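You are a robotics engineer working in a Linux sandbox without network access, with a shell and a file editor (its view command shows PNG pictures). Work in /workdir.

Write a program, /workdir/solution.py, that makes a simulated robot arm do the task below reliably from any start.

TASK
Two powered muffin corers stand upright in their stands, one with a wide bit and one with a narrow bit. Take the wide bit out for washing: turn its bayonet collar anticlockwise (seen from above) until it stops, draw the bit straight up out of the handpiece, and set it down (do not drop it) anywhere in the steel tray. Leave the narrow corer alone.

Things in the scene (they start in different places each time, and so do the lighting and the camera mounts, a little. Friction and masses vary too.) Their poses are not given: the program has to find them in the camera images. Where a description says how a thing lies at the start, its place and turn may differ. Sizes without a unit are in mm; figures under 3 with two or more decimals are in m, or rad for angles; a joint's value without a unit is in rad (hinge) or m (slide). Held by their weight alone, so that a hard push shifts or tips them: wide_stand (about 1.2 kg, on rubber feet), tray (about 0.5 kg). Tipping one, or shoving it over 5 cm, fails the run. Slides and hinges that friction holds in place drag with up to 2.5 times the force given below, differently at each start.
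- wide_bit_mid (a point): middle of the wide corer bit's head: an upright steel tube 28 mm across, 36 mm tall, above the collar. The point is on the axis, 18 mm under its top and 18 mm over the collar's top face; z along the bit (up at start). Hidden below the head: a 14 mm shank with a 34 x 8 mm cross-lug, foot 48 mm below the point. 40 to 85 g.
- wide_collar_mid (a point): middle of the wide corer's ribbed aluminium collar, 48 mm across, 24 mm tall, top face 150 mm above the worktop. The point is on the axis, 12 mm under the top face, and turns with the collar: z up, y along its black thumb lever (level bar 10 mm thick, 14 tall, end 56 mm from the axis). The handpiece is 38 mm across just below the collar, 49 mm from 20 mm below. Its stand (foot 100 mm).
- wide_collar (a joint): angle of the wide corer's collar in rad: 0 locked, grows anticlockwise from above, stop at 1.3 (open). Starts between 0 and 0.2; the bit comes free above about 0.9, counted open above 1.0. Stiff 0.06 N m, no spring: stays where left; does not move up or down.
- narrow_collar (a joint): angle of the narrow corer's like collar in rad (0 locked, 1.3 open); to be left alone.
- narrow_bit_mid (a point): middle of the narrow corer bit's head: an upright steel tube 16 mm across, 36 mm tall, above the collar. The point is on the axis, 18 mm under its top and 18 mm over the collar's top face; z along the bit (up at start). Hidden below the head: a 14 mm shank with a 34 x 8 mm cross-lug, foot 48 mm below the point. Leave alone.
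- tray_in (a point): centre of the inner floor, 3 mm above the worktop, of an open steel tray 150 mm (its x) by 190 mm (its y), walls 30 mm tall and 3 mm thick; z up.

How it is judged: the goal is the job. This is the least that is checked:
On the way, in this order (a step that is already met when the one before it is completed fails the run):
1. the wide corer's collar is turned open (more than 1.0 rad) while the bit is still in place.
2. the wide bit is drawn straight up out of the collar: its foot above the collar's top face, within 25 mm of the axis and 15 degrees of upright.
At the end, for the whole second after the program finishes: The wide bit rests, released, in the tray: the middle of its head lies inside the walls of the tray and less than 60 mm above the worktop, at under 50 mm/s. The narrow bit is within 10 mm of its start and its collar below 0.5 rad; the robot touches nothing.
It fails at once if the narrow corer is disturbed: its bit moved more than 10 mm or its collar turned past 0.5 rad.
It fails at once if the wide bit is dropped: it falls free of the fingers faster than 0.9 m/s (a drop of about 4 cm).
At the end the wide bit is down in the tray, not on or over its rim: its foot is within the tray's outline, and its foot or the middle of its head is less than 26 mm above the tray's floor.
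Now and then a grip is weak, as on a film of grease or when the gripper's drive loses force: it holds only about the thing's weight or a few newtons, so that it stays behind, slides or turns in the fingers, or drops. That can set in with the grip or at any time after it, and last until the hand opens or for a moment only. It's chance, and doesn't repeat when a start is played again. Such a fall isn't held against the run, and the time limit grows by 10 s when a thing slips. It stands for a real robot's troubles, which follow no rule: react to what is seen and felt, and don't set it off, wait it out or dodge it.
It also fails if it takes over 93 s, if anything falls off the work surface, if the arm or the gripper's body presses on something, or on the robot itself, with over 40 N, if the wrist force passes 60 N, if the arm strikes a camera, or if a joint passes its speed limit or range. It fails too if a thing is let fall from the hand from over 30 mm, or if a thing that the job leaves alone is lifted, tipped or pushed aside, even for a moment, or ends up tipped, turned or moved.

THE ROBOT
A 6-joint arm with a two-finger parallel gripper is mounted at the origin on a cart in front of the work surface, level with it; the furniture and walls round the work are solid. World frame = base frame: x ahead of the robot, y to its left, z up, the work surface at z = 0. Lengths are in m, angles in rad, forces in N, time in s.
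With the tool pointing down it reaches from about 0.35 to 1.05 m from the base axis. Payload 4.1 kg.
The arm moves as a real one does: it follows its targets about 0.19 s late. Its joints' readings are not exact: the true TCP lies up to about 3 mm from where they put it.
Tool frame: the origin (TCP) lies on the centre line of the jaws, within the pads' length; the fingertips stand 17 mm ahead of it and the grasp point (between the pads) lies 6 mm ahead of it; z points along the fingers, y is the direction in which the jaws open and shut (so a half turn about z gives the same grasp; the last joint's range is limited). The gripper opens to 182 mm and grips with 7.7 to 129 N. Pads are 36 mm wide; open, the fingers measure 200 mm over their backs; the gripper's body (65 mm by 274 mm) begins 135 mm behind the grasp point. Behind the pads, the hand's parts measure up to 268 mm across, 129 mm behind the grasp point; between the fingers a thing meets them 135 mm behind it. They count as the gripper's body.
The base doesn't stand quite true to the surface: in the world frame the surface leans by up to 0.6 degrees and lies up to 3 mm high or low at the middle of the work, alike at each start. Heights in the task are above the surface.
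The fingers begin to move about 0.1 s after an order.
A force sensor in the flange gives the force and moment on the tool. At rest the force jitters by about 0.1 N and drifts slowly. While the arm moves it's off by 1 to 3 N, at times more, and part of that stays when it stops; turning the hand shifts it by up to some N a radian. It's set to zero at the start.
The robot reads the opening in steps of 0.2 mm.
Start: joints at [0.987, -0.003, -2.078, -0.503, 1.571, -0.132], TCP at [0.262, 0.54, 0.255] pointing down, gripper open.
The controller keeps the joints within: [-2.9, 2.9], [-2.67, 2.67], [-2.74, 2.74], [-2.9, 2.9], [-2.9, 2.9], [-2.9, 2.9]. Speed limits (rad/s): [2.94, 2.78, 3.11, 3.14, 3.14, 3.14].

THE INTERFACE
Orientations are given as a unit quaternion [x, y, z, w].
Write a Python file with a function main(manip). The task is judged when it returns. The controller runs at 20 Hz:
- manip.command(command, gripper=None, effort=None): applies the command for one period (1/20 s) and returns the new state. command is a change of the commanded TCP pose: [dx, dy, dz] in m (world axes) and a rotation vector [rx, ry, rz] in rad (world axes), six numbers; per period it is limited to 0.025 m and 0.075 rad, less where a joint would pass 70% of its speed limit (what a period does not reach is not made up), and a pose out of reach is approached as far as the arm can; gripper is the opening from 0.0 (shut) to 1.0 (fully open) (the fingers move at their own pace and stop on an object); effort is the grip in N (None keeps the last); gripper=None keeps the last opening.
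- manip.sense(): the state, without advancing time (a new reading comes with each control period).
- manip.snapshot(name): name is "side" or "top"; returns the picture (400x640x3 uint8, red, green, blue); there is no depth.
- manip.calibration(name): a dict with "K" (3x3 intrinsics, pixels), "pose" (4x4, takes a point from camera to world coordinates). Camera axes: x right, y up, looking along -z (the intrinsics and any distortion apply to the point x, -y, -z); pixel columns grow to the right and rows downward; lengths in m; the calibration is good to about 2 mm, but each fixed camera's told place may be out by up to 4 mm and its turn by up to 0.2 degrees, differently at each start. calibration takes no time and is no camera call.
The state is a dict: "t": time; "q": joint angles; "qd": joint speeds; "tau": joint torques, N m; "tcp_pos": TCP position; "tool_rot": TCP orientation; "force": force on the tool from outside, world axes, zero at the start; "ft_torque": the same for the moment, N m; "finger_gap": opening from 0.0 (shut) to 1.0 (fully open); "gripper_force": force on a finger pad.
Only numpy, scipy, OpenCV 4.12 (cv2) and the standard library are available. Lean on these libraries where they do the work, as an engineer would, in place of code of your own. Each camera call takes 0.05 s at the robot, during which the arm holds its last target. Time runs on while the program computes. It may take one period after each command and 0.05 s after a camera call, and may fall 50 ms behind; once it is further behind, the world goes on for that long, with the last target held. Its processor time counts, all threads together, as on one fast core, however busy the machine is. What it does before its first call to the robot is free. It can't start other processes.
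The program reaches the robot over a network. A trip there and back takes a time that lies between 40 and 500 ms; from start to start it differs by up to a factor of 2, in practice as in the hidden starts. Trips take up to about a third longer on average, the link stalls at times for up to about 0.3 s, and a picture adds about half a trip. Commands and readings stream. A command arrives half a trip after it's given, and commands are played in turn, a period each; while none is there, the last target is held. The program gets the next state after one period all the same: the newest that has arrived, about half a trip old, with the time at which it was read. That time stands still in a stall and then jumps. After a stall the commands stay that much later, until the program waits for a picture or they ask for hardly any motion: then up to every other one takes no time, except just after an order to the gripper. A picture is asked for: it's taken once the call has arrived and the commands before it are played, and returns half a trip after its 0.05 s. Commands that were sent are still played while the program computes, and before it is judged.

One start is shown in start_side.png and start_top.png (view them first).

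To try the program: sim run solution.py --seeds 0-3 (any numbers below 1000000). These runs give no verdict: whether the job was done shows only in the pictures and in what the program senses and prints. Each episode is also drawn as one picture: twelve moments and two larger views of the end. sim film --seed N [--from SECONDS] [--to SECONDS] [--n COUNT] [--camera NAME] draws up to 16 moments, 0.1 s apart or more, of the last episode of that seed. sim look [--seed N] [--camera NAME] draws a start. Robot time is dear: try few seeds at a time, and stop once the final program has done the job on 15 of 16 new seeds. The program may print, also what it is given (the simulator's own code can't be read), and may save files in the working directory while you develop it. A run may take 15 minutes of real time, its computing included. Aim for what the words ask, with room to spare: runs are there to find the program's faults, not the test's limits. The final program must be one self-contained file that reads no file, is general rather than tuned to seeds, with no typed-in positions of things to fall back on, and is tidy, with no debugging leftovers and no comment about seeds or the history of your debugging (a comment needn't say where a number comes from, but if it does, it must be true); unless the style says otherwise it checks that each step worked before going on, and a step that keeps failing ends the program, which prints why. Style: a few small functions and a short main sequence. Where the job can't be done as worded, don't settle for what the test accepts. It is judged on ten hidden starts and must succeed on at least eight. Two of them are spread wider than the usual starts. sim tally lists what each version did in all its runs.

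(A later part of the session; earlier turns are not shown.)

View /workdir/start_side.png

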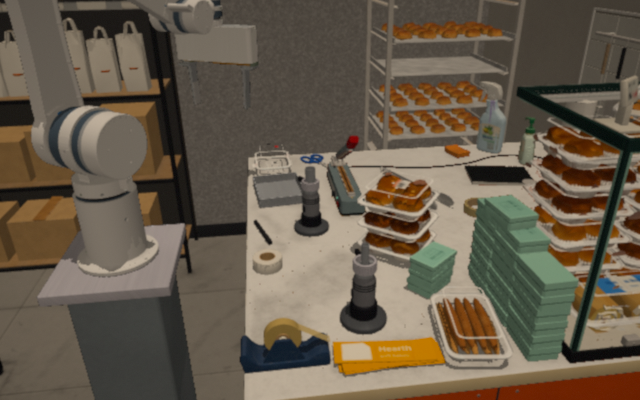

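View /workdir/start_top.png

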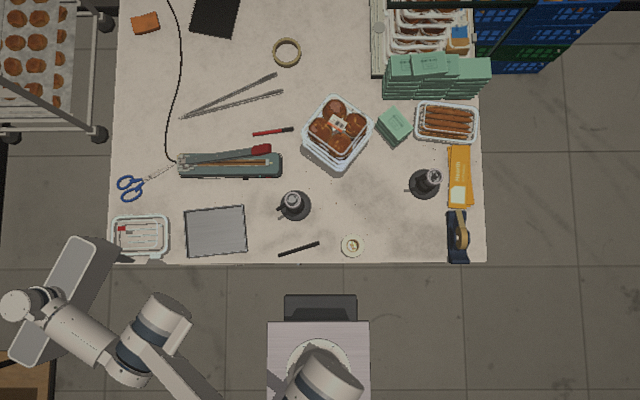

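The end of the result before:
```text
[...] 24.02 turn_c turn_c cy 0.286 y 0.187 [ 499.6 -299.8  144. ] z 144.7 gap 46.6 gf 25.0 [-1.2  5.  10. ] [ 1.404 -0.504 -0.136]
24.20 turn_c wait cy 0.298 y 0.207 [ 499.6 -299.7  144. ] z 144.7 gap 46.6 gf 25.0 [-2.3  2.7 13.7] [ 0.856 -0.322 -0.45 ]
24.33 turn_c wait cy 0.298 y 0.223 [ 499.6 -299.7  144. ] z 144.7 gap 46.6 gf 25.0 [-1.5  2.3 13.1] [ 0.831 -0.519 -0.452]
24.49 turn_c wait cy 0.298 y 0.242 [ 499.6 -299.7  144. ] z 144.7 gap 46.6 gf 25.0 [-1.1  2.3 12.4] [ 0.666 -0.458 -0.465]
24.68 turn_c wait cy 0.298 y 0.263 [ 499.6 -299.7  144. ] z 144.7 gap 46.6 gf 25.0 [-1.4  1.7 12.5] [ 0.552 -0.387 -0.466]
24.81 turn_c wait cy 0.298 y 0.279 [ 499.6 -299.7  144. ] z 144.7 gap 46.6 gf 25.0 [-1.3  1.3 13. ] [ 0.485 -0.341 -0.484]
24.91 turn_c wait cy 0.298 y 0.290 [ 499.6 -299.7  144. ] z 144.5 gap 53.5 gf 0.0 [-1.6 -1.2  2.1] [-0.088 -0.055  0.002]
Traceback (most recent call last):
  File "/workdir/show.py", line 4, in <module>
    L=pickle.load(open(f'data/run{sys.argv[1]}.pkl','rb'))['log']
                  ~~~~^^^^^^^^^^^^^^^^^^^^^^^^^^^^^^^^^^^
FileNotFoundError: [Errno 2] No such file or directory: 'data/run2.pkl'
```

```bash
cd /workdir; cat > tm.py <<'E'
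import pickle,sys,numpy as np,itertools
np.set_printoptions(suppress=True,linewidth=200)
for n in sys.argv[1:]:
    L=pickle.load(open(f'data/run{n}.pkl','rb'))['log']
    print(n,' '.join('%s/%s@%.1f'%(k[0][:4],k[1],next(g)[5]['t']) for k,g in itertools.groupby(L,key=lambda l:l[:2])))
    for i,(ph,fn,p,y,o,s) in enumerate(L[:-3]):
        if ph=='centre_jaws' and (s['gripper_force']>0 or L[i+2][5]['gripper_force']>0) or (ph=='reach_collar' and s['gripper_force']>0) or (ph=='turn_collar' and i%12==0):
            print('%.2f %s %s'%(s['t'],ph,fn),(p*1e3).round(1),((s['tcp_pos']-p)*1e3).round(1),'gap %.1f gf %.2f'%(s['finger_gap']*182,s['gripper_force']),s['ft_torque'].round(2))
E
python3 tm.py 0 1
```

View /workdir/pics/film_36_2.png

```text
0 reac/move@1.5 cent/wait@5.2 cent/mean@5.9 cent/centre_jaws@6.1 cent/move@8.9 reac/move@9.4 cent/wait@11.6 cent/mean@12.4 cent/centre_jaws@12.6 cent/move@15.7 reac/wait@16.2 turn/mean@16.2 turn/grip@16.4 turn/wait@16.9 turn/turn_collar@17.3 turn/wait@22.6 reac/move@23.4 cent/wait@26.8 cent/mean@27.7 cent/centre_jaws@27.9 cent/move@31.1 reac/move@31.6 cent/wait@33.9 cent/mean@34.8 cent/centre_jaws@35.0 cent/move@38.3 reac/wait@38.8 turn/mean@38.8 turn/grip@39.1 turn/wait@39.5 turn/turn_collar@39.9 turn/wait@41.6 draw/wait@42.3 draw/move@42.3 draw/wait@42.8 draw/mean@43.6 draw/grip@43.8 draw/wait@44.2 draw/creep@44.7 set_/move@46.9 set_/wait@49.6 set_/mean@50.5 set_/creep@50.6 set_/move@54.0 set_/wait@54.4 set_/move@55.1
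8.76 centre_jaws centre_jaws [560.8  46.8 176. ] [ 0.3 -0.5  0.6] gap 32.2 gf 0.00 [-0.2  -0.13 -0.08]
8.81 centre_jaws centre_jaws [560.8  46.8 176. ] [ 0.3 -0.5  0.6] gap 32.0 gf 0.00 [-0.2  -0.13 -0.07]
8.87 centre_jaws centre_jaws [560.8  46.8 176. ] [ 0.3 -0.5  0.6] gap 31.5 gf 0.37 [-0.39 -0.02 -0.08]
8.92 centre_jaws move [560.7  46.7 176. ] [ 0.3 -0.5  0.7] gap 31.1 gf 0.81 [-0.61  0.11 -0.08]
8.97 centre_jaws move [560.7  46.5 176. ] [ 0.4 -0.5  0.6] gap 30.6 gf 0.67 [-0.54  0.16 -0.08]
9.03 centre_jaws move [560.6  46.3 176. ] [ 0.5 -0.4  0.6] gap 30.1 gf 0.98 [-0.65  0.29 -0.08]
9.07 centre_jaws move [560.4  46.  176. ] [ 0.6 -0.2  0.6] gap 29.9 gf 1.22 [-0.76  0.39 -0.08]
9.12 centre_jaws move [560.3  45.8 176. ] [ 0.7 -0.   0.7] gap 29.4 gf 1.33 [-0.84  0.38 -0.08]
9.16 centre_jaws move [560.2  45.5 176. ] [0.9 0.2 0.7] gap 29.2 gf 1.54 [-0.93  0.45 -0.08]
9.21 centre_jaws move [560.   45.3 176. ] [1.  0.4 0.7] gap 28.7 gf 1.56 [-0.95  0.41 -0.08]
9.25 centre_jaws move [560.   45.1 176. ] [1.1 0.5 0.6] gap 28.5 gf 1.65 [-1.01  0.4  -0.08]
9.30 centre_jaws move [559.9  45.1 176. ] [1.1 0.5 0.7] gap 28.0 gf 3.52 [-1.13  0.51 -0.08]
15.52 centre_jaws centre_jaws [559.9  45.1 144. ] [-0.4  0.1  0.2] gap 49.6 gf 0.00 [-0.33  0.11 -0.1 ]
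15.57 centre_jaws centre_jaws [559.9  45.1 144. ] [-0.4  0.1  0.2] gap 49.4 gf 0.00 [-0.34  0.1  -0.09]
15.60 centre_jaws centre_jaws [559.9  45.1 144. ] [-0.4  0.1  0.2] gap 49.1 gf 0.22 [-0.3   0.21 -0.1 ]
15.65 centre_jaws centre_jaws [559.9  45.1 144. ] [-0.5  0.1  0.2] gap 48.7 gf 1.59 [-0.04  0.98 -0.11]
15.68 centre_jaws move [559.9  45.1 144. ] [-0.4  0.2  0.2] gap 48.4 gf 1.90 [-0.16  1.26 -0.09]
15.72 centre_jaws move [559.9  45.1 144. ] [-0.4  0.3  0.2] gap 48.0 gf 2.36 [-0.22  1.61 -0.07]
15.82 centre_jaws move [559.8  45.1 144. ] [-0.3  0.4  0.2] gap 47.3 gf 2.75 [-0.02  1.8  -0.08]
15.87 centre_jaws move [559.8  45.1 144. ] [-0.3  0.4  0.2] gap 47.1 gf 2.88 [ 0.01  1.87 -0.08]
15.93 centre_jaws move [559.7  45.2 144. ] [-0.2  0.4  0.2] gap 46.8 gf 8.01 [ 0.01  1.84 -0.1 ]
15.97 centre_jaws move [559.6  45.2 144. ] [-0.1  0.4  0.2] gap 46.8 gf 8.01 [-0.    1.86 -0.11]
15.99 centre_jaws move [559.6  45.2 144. ] [-0.1  0.4  0.2] gap 46.8 gf 8.00 [ 0.01  1.87 -0.11]
16.04 centre_jaws move [559.6  45.3 144. ] [-0.   0.3  0.2] gap 46.8 gf 8.00 [ 0.    1.86 -0.11]
16.12 centre_jaws move [559.5  45.3 144. ] [-0.   0.3  0.2] gap 47.8 gf 0.98 [-0.46  0.53 -0.07]
16.40 turn_collar grip [559.5  45.3 144. ] [-0.1  0.3 -0.1] gap 73.7 gf 0.00 [-0.34  0.09 -0.09]
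17.02 turn_collar wait [559.5  45.3 144. ] [-0.1  0.3 -0.1] gap 51.5 gf 0.00 [-0.34  0.09 -0.1 ]
17.65 turn_collar turn_collar [559.1  45.6 144. ] [ 0.4  0.1 -0.1] gap 46.6 gf 25.00 [ 0.38  1.91 -0.14]
18.27 turn_collar turn_collar [558.3  46.  144. ] [ 1.1 -0.4 -0.1] gap 46.6 gf 25.00 [ 0.36  2.18 -0.17]
18.88 turn_collar turn_collar [557.6  46.4 144. ] [ 1.7 -0.8 -0.2] gap 46.6 gf 25.00 [ 0.32  3.04 -0.17]
19.43 turn_collar turn_collar [556.9  47.  144. ] [ 1.7 -1.3 -0.2] gap 46.6 gf 25.00 [ 0.57  1.15 -0.17]
20.02 turn_collar turn_collar [556.7  47.6 144. ] [ 1.4 -1.8 -0.2] gap 46.6 gf 25.00 [ 0.71 -0.5  -0.15]
20.68 turn_collar turn_collar [557.2  47.8 144. ] [-0.7  0.4 -0. ] gap 46.6 gf 25.00 [-0.46 -0.31 -0.12]
21.22 turn_collar turn_collar [557.4  47.7 144. ] [-0.9  0.9 -0.1] gap 46.6 gf 25.00 [-0.35 -0.22 -0.12]
21.87 turn_collar turn_collar [557.7  47.8 144. ] [-1.3  0.5 -0.1] gap 46.6 gf 25.00 [-0.28 -0.42 -0.13]
22.43 turn_collar turn_collar [557.9  47.9 144. ] [-0.1  0.4  1. ] gap 46.6 gf 25.00 [-0.23 -0.14 -0.08]
23.07 turn_collar wait [557.9  47.9 144. ] [0.1 0.4 1.2] gap 46.6 gf 25.00 [-0.25 -0.12 -0.08]
31.02 centre_jaws centre_jaws [557.9  47.9 176. ] [0.2 0.9 0.7] gap 29.9 gf 0.00 [0. 0. 0.]
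31.07 centre_jaws centre_jaws [557.9  47.9 176. ] [0.2 0.9 0.7] gap 29.2 gf 0.00 [ 0.   -0.01 -0.  ]
31.12 centre_jaws centre_jaws [557.9  47.9 176. ] [0.2 0.9 0.7] gap 29.0 gf 0.36 [-0.08 -0.2  -0.  ]
31.15 centre_jaws move [557.9  47.9 176. ] [0.2 0.9 0.8] gap 28.7 gf 0.70 [-0.16 -0.37  0.  ]
31.20 centre_jaws move [557.9  47.9 176. ] [0.2 0.9 0.8] gap 28.3 gf 1.14 [-0.26 -0.61 -0.  ]
31.27 centre_jaws move [558.   47.8 176. ] [0.2 1.  0.8] gap 27.8 gf 6.18 [-0.36 -0.67 -0.01]
31.32 centre_jaws move [558.1  47.8 176. ] [0.2 1.  0.8] gap 27.6 gf 18.45 [-0.4  -0.63 -0.01]
31.36 centre_jaws move [558.1  47.7 176. ] [0.1 1.1 0.8] gap 27.4 gf 25.03 [-0.4  -0.61 -0.01]
31.41 centre_jaws move [558.2  47.7 176. ] [0.  1.1 0.8] gap 27.4 gf 25.00 [-0.41 -0.62 -0.  ]
31.47 centre_jaws move [558.3  47.6 176. ] [-0.   1.1  0.8] gap 27.4 gf 25.00 [-0.4  -0.62 -0.01]
31.52 centre_jaws move [558.3  47.6 176. ] [-0.1  1.2  0.8] gap 27.4 gf 25.00 [-0.41 -0.62 -0.01]
31.55 centre_jaws move [558.3  47.6 176. ] [-0.1  1.2  0.8] gap 27.4 gf 25.00 [-0.41 -0.62  0.  ]
31.58 reach_collar move [558.3  47.6 176. ] [-0.1  1.2  0.8] gap 27.4 gf 25.00 [-0.4  -0.62 -0.  ]
31.63 reach_collar move [558.3  47.6 176. ] [-0.1  1.2  0.8] gap 27.4 gf 25.00 [-0.41 -0.62 -0.  ]
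31.68 reach_collar move [558.3  47.6 176. ] [-0.1  1.2  0.9] gap 27.4 gf 25.00 [-0.41 -0.62 -0.  ]
31.73 reach_collar move [558.3  47.6 176. ] [-0.1  1.2  0.8] gap 27.8 gf 5.69 [-0.35 -0.57 -0.01]
38.20 centre_jaws centre_jaws [558.3  47.6 144. ] [-0.5  0.8  0.2] gap 47.5 gf 0.00 [-0.23 -0.15 -0.08]
38.22 centre_jaws centre_jaws [558.3  47.6 144. ] [-0.5  0.8  0.2] gap 47.3 gf 0.00 [-0.23 -0.15 -0.08]
38.27 centre_jaws centre_jaws [558.3  47.6 144. ] [-0.5  0.8  0.2] gap 46.8 gf 1.71 [-0.3  -0.1  -0.11]
38.32 centre_jaws move [558.3  47.6 144. ] [-0.5  0.8  0.2] gap 46.8 gf 17.81 [-0.34 -0.05 -0.14]
38.37 centre_jaws move [558.3  47.6 144. ] [-0.5  0.8  0.2] gap 46.6 gf 25.00 [-0.36 -0.03 -0.15]
38.43 centre_jaws move [558.3  47.6 144. ] [-0.5  0.8  0.2] gap 46.6 gf 25.00 [-0.35 -0.03 -0.15]
38.48 centre_jaws move [558.3  47.6 144. ] [-0.5  0.8  0.2] gap 46.6 gf 25.00 [-0.36 -0.04 -0.15]
38.53 centre_jaws move [558.3  47.6 144. ] [-0.5  0.8  0.2] gap 46.6 gf 25.00 [-0.36 -0.03 -0.15]
38.58 centre_jaws move [558.3  47.6 144. ] [-0.5  0.8  0.2] gap 46.6 gf 25.00 [-0.35 -0.03 -0.14]
38.67 centre_jaws move [558.3  47.6 144. ] [-0.5  0.8  0.2] gap 46.6 gf 25.00 [-0.36 -0.03 -0.15]
38.72 centre_jaws move [558.3  47.6 144. ] [-0.5  0.8  0.2] gap 46.6 gf 25.00 [-0.35 -0.03 -0.14]
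38.76 centre_jaws move [558.3  47.6 144. ] [-0.5  0.8  0.2] gap 46.6 gf 25.00 [-0.36 -0.03 -0.15]
39.21 turn_collar grip [558.3  47.6 144. ] [-0.5  0.8  0.2] gap 73.9 gf 0.00 [-0.22 -0.15 -0.08]
39.86 turn_collar wait [558.3  47.6 144. ] [-0.5  0.8  0.2] gap 46.6 gf 25.00 [-0.35 -0.03 -0.14]
40.47 turn_collar turn_collar [558.3  47.5 144. ] [-0.4  0.9  0.2] gap 46.6 gf 25.00 [-0.35  0.   -0.15]
40.99 turn_collar turn_collar [558.1  47.4 144. ] [-0.3  1.   0.2] gap 46.6 gf 25.00 [-0.51  0.13 -0.15]
41.62 turn_collar wait [557.9  47.2 144. ] [-0.1  1.2  0.2] gap 46.6 gf 25.00 [-0.36 -0.07 -0.29]
1 reac/move@1.9 cent/wait@6.7 cent/mean@7.7 cent/centre_jaws@7.8 cent/move@10.2 reac/move@10.6 cent/wait@12.9 cent/mean@13.9 cent/centre_jaws@14.1 cent/move@16.5 reac/wait@17.0 turn/mean@18.2 turn/grip@18.3 turn/wait@18.8 turn/turn_collar@19.4 turn/wait@24.2 draw/wait@25.1 draw/move@25.2 draw/wait@25.7 draw/mean@26.5 draw/grip@26.7 draw/wait@27.0 draw/creep@27.7 set_/move@29.9 set_/wait@33.5 set_/mean@34.6 set_/creep@34.8 set_/move@38.5 set_/wait@38.9 set_/move@40.0
10.05 centre_jaws centre_jaws [ 501.  -294.8  176. ] [0.3 0.5 0.6] gap 37.3 gf 0.00 [ 0.01  0.01 -0.  ]
10.10 centre_jaws centre_jaws [ 501.  -294.8  176. ] [0.3 0.5 0.6] gap 36.9 gf 0.00 [ 0.01  0.01 -0.  ]
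10.15 centre_jaws centre_jaws [ 501.  -294.8  176. ] [0.3 0.5 0.6] gap 36.4 gf 0.38 [-0.18 -0.11 -0.01]
10.20 centre_jaws move [ 501.1 -295.   176. ] [0.3 0.6 0.7] gap 35.9 gf 0.77 [-0.38 -0.21 -0.  ]
10.26 centre_jaws move [ 501.2 -295.3  176. ] [0.1 0.9 0.7] gap 35.7 gf 1.20 [-0.62 -0.33  0.  ]
10.31 centre_jaws move [ 501.5 -295.8  176. ] [-0.2  1.4  0.7] gap 35.5 gf 1.40 [-0.72 -0.39  0.01]
10.36 centre_jaws move [ 501.8 -296.4  176. ] [-0.5  2.   0.7] gap 35.0 gf 1.60 [-0.82 -0.44  0.  ]
10.38 centre_jaws move [ 502.2 -297.   176. ] [-0.8  2.6  0.7] gap 35.0 gf 1.65 [-0.85 -0.46  0.01]
10.43 centre_jaws move [ 502.5 -297.6  176. ] [-1.   3.1  0.8] gap 34.8 gf 1.16 [-0.62 -0.26 -0.  ]
10.47 centre_jaws move [ 502.8 -298.2  176. ] [-1.3  3.6  0.8] gap 34.3 gf 1.38 [-0.74 -0.31  0.  ]
10.53 centre_jaws move [ 502.9 -298.5  176. ] [-1.4  3.9  0.9] gap 33.8 gf 1.55 [-0.82 -0.34 -0.  ]
10.58 centre_jaws move [ 503.  -298.6  176. ] [-1.4  4.   0.9] gap 33.4 gf 1.65 [-0.89 -0.36  0.  ]
10.63 reach_collar move [ 503.  -298.6  176. ] [-1.4  4.   0.9] gap 33.1 gf 1.78 [-0.95 -0.39  0.  ]
10.68 reach_collar move [ 503.  -298.6  176. ] [-1.4  3.9  1. ] gap 32.7 gf 1.89 [-1.01 -0.41  0.01]
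10.75 reach_collar move [ 503.  -298.6  176. ] [-1.3  3.9  1.1] gap 32.0 gf 2.04 [-1.09 -0.44  0.  ]
10.80 reach_collar move [ 503.  -298.6  176. ] [-1.3  3.9  1.1] gap 31.8 gf 2.16 [-1.15 -0.46  0.  ]
10.85 reach_collar move [ 503.  -298.6  176. ] [-1.3  3.9  1. ] gap 32.5 gf 1.33 [-0.61 -0.23  0.01]
16.36 centre_jaws centre_jaws [ 503.  -298.6  144. ] [0.5 0.8 0.7] gap 57.5 gf 0.00 [ 0.05  0.05 -0.09]
16.40 centre_jaws centre_jaws [ 503.  -298.6  144. ] [0.5 0.8 0.8] gap 57.3 gf 0.00 [ 0.06  0.05 -0.1 ]
16.45 centre_jaws centre_jaws [ 503.  -298.6  144. ] [0.5 0.8 0.7] gap 56.8 gf 0.66 [-0.09  0.41 -0.09]
16.50 centre_jaws move [ 502.9 -298.7  144. ] [0.5 0.7 0.7] gap 56.3 gf 0.86 [ 0.09  0.64 -0.12]
16.60 centre_jaws move [ 502.5 -298.9  144. ] [0.7 0.7 0.7] gap 55.6 gf 1.54 [ 0.1   1.08 -0.13]
16.65 centre_jaws move [ 502.  -299.2  144. ] [1.1 0.9 0.8] gap 55.2 gf 1.80 [ 0.05  1.25 -0.14]
16.70 centre_jaws move [ 501.3 -299.5  144. ] [1.7 1.1 0.8] gap 54.7 gf 2.03 [ 0.    1.4  -0.13]
16.73 centre_jaws move [ 500.7 -299.9  144. ] [2.3 1.4 0.8] gap 54.5 gf 2.22 [-0.02  1.57 -0.14]
16.78 centre_jaws move [ 500.1 -300.2  144. ] [2.9 1.7 0.8] gap 54.2 gf 2.40 [-0.1   1.67 -0.13]
16.83 centre_jaws move [ 499.5 -300.5  144. ] [3.4 1.9 0.8] gap 53.8 gf 2.52 [-0.22  1.7  -0.13]
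16.88 centre_jaws move [ 499.2 -300.7  144. ] [3.7 2.  0.8] gap 53.3 gf 2.67 [-0.23  1.77 -0.13]
16.93 centre_jaws move [ 499.  -300.8  144. ] [3.8 2.  0.8] gap 53.1 gf 2.79 [-0.24  1.84 -0.13]
16.98 reach_collar wait [ 499.  -300.8  144. ] [3.7 2.  0.8] gap 52.6 gf 2.95 [-0.3   1.92 -0.14]
17.03 reach_collar wait [ 499.  -300.8  144. ] [3.7 1.9 0.8] gap 52.2 gf 3.01 [-0.41  1.92 -0.12]
17.09 reach_collar wait [ 499.  -300.8  144. ] [3.7 1.8 0.8] gap 51.7 gf 3.28 [-0.47  2.03 -0.12]
17.14 reach_collar wait [ 499.  -300.8  144. ] [3.6 1.7 0.8] gap 51.2 gf 3.22 [-0.57  1.99 -0.11]
17.19 reach_collar wait [ 499.  -300.8  144. ] [3.6 1.7 0.8] gap 51.0 gf 3.33 [-0.6   2.   -0.11]
17.25 reach_collar wait [ 499.  -300.8  144. ] [3.6 1.9 0.7] gap 52.6 gf 1.11 [ 0.05  0.32 -0.08]
18.62 turn_collar grip [ 499.  -300.8  144. ] [0.3 0.3 0.8] gap 73.9 gf 0.00 [ 0.04  0.04 -0.09]
19.27 turn_collar wait [ 499.  -300.8  144. ] [0.3 0.3 0.8] gap 48.0 gf 0.00 [ 0.05  0.04 -0.08]
19.82 turn_collar turn_collar [ 498.6 -300.9  144. ] [0.7 0.4 0.8] gap 46.6 gf 25.00 [-0.21  0.83 -0.  ]
20.46 turn_collar turn_collar [ 498.1 -301.1  144. ] [1.2 0.5 0.8] gap 46.6 gf 25.00 [-0.18  0.63 -0.22]
21.04 turn_collar turn_collar [ 497.9 -301.2  144. ] [1.1 1.2 0.9] gap 46.6 gf 25.00 [-0.55 -0.52 -0.21]
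21.66 turn_collar turn_collar [ 498.4 -301.1  144. ] [0.3 0.9 0.8] gap 46.6 gf 25.00 [ 0.68 -0.56 -0.18]
22.17 turn_collar turn_collar [ 498.7 -300.8  144. ] [0.  0.6 0.8] gap 46.6 gf 25.00 [ 0.45 -0.4  -0.16]
22.77 turn_collar turn_collar [ 499.  -300.5  144. ] [-0.3  0.4  0.8] gap 46.6 gf 25.00 [ 0.5  -0.42 -0.15]
23.46 turn_collar turn_collar [ 499.3 -300.2  144. ] [-0.5  0.1  0.8] gap 46.6 gf 25.00 [ 0.56 -0.42 -0.16]
24.02 turn_collar turn_collar [ 499.6 -299.8  144. ] [-0.9 -0.4  0.7] gap 46.6 gf 25.00 [ 1.4  -0.5  -0.14]
24.68 turn_collar wait [ 499.6 -299.7  144. ] [-1.2 -1.   0.7] gap 46.6 gf 25.00 [ 0.55 -0.39 -0.47]
```

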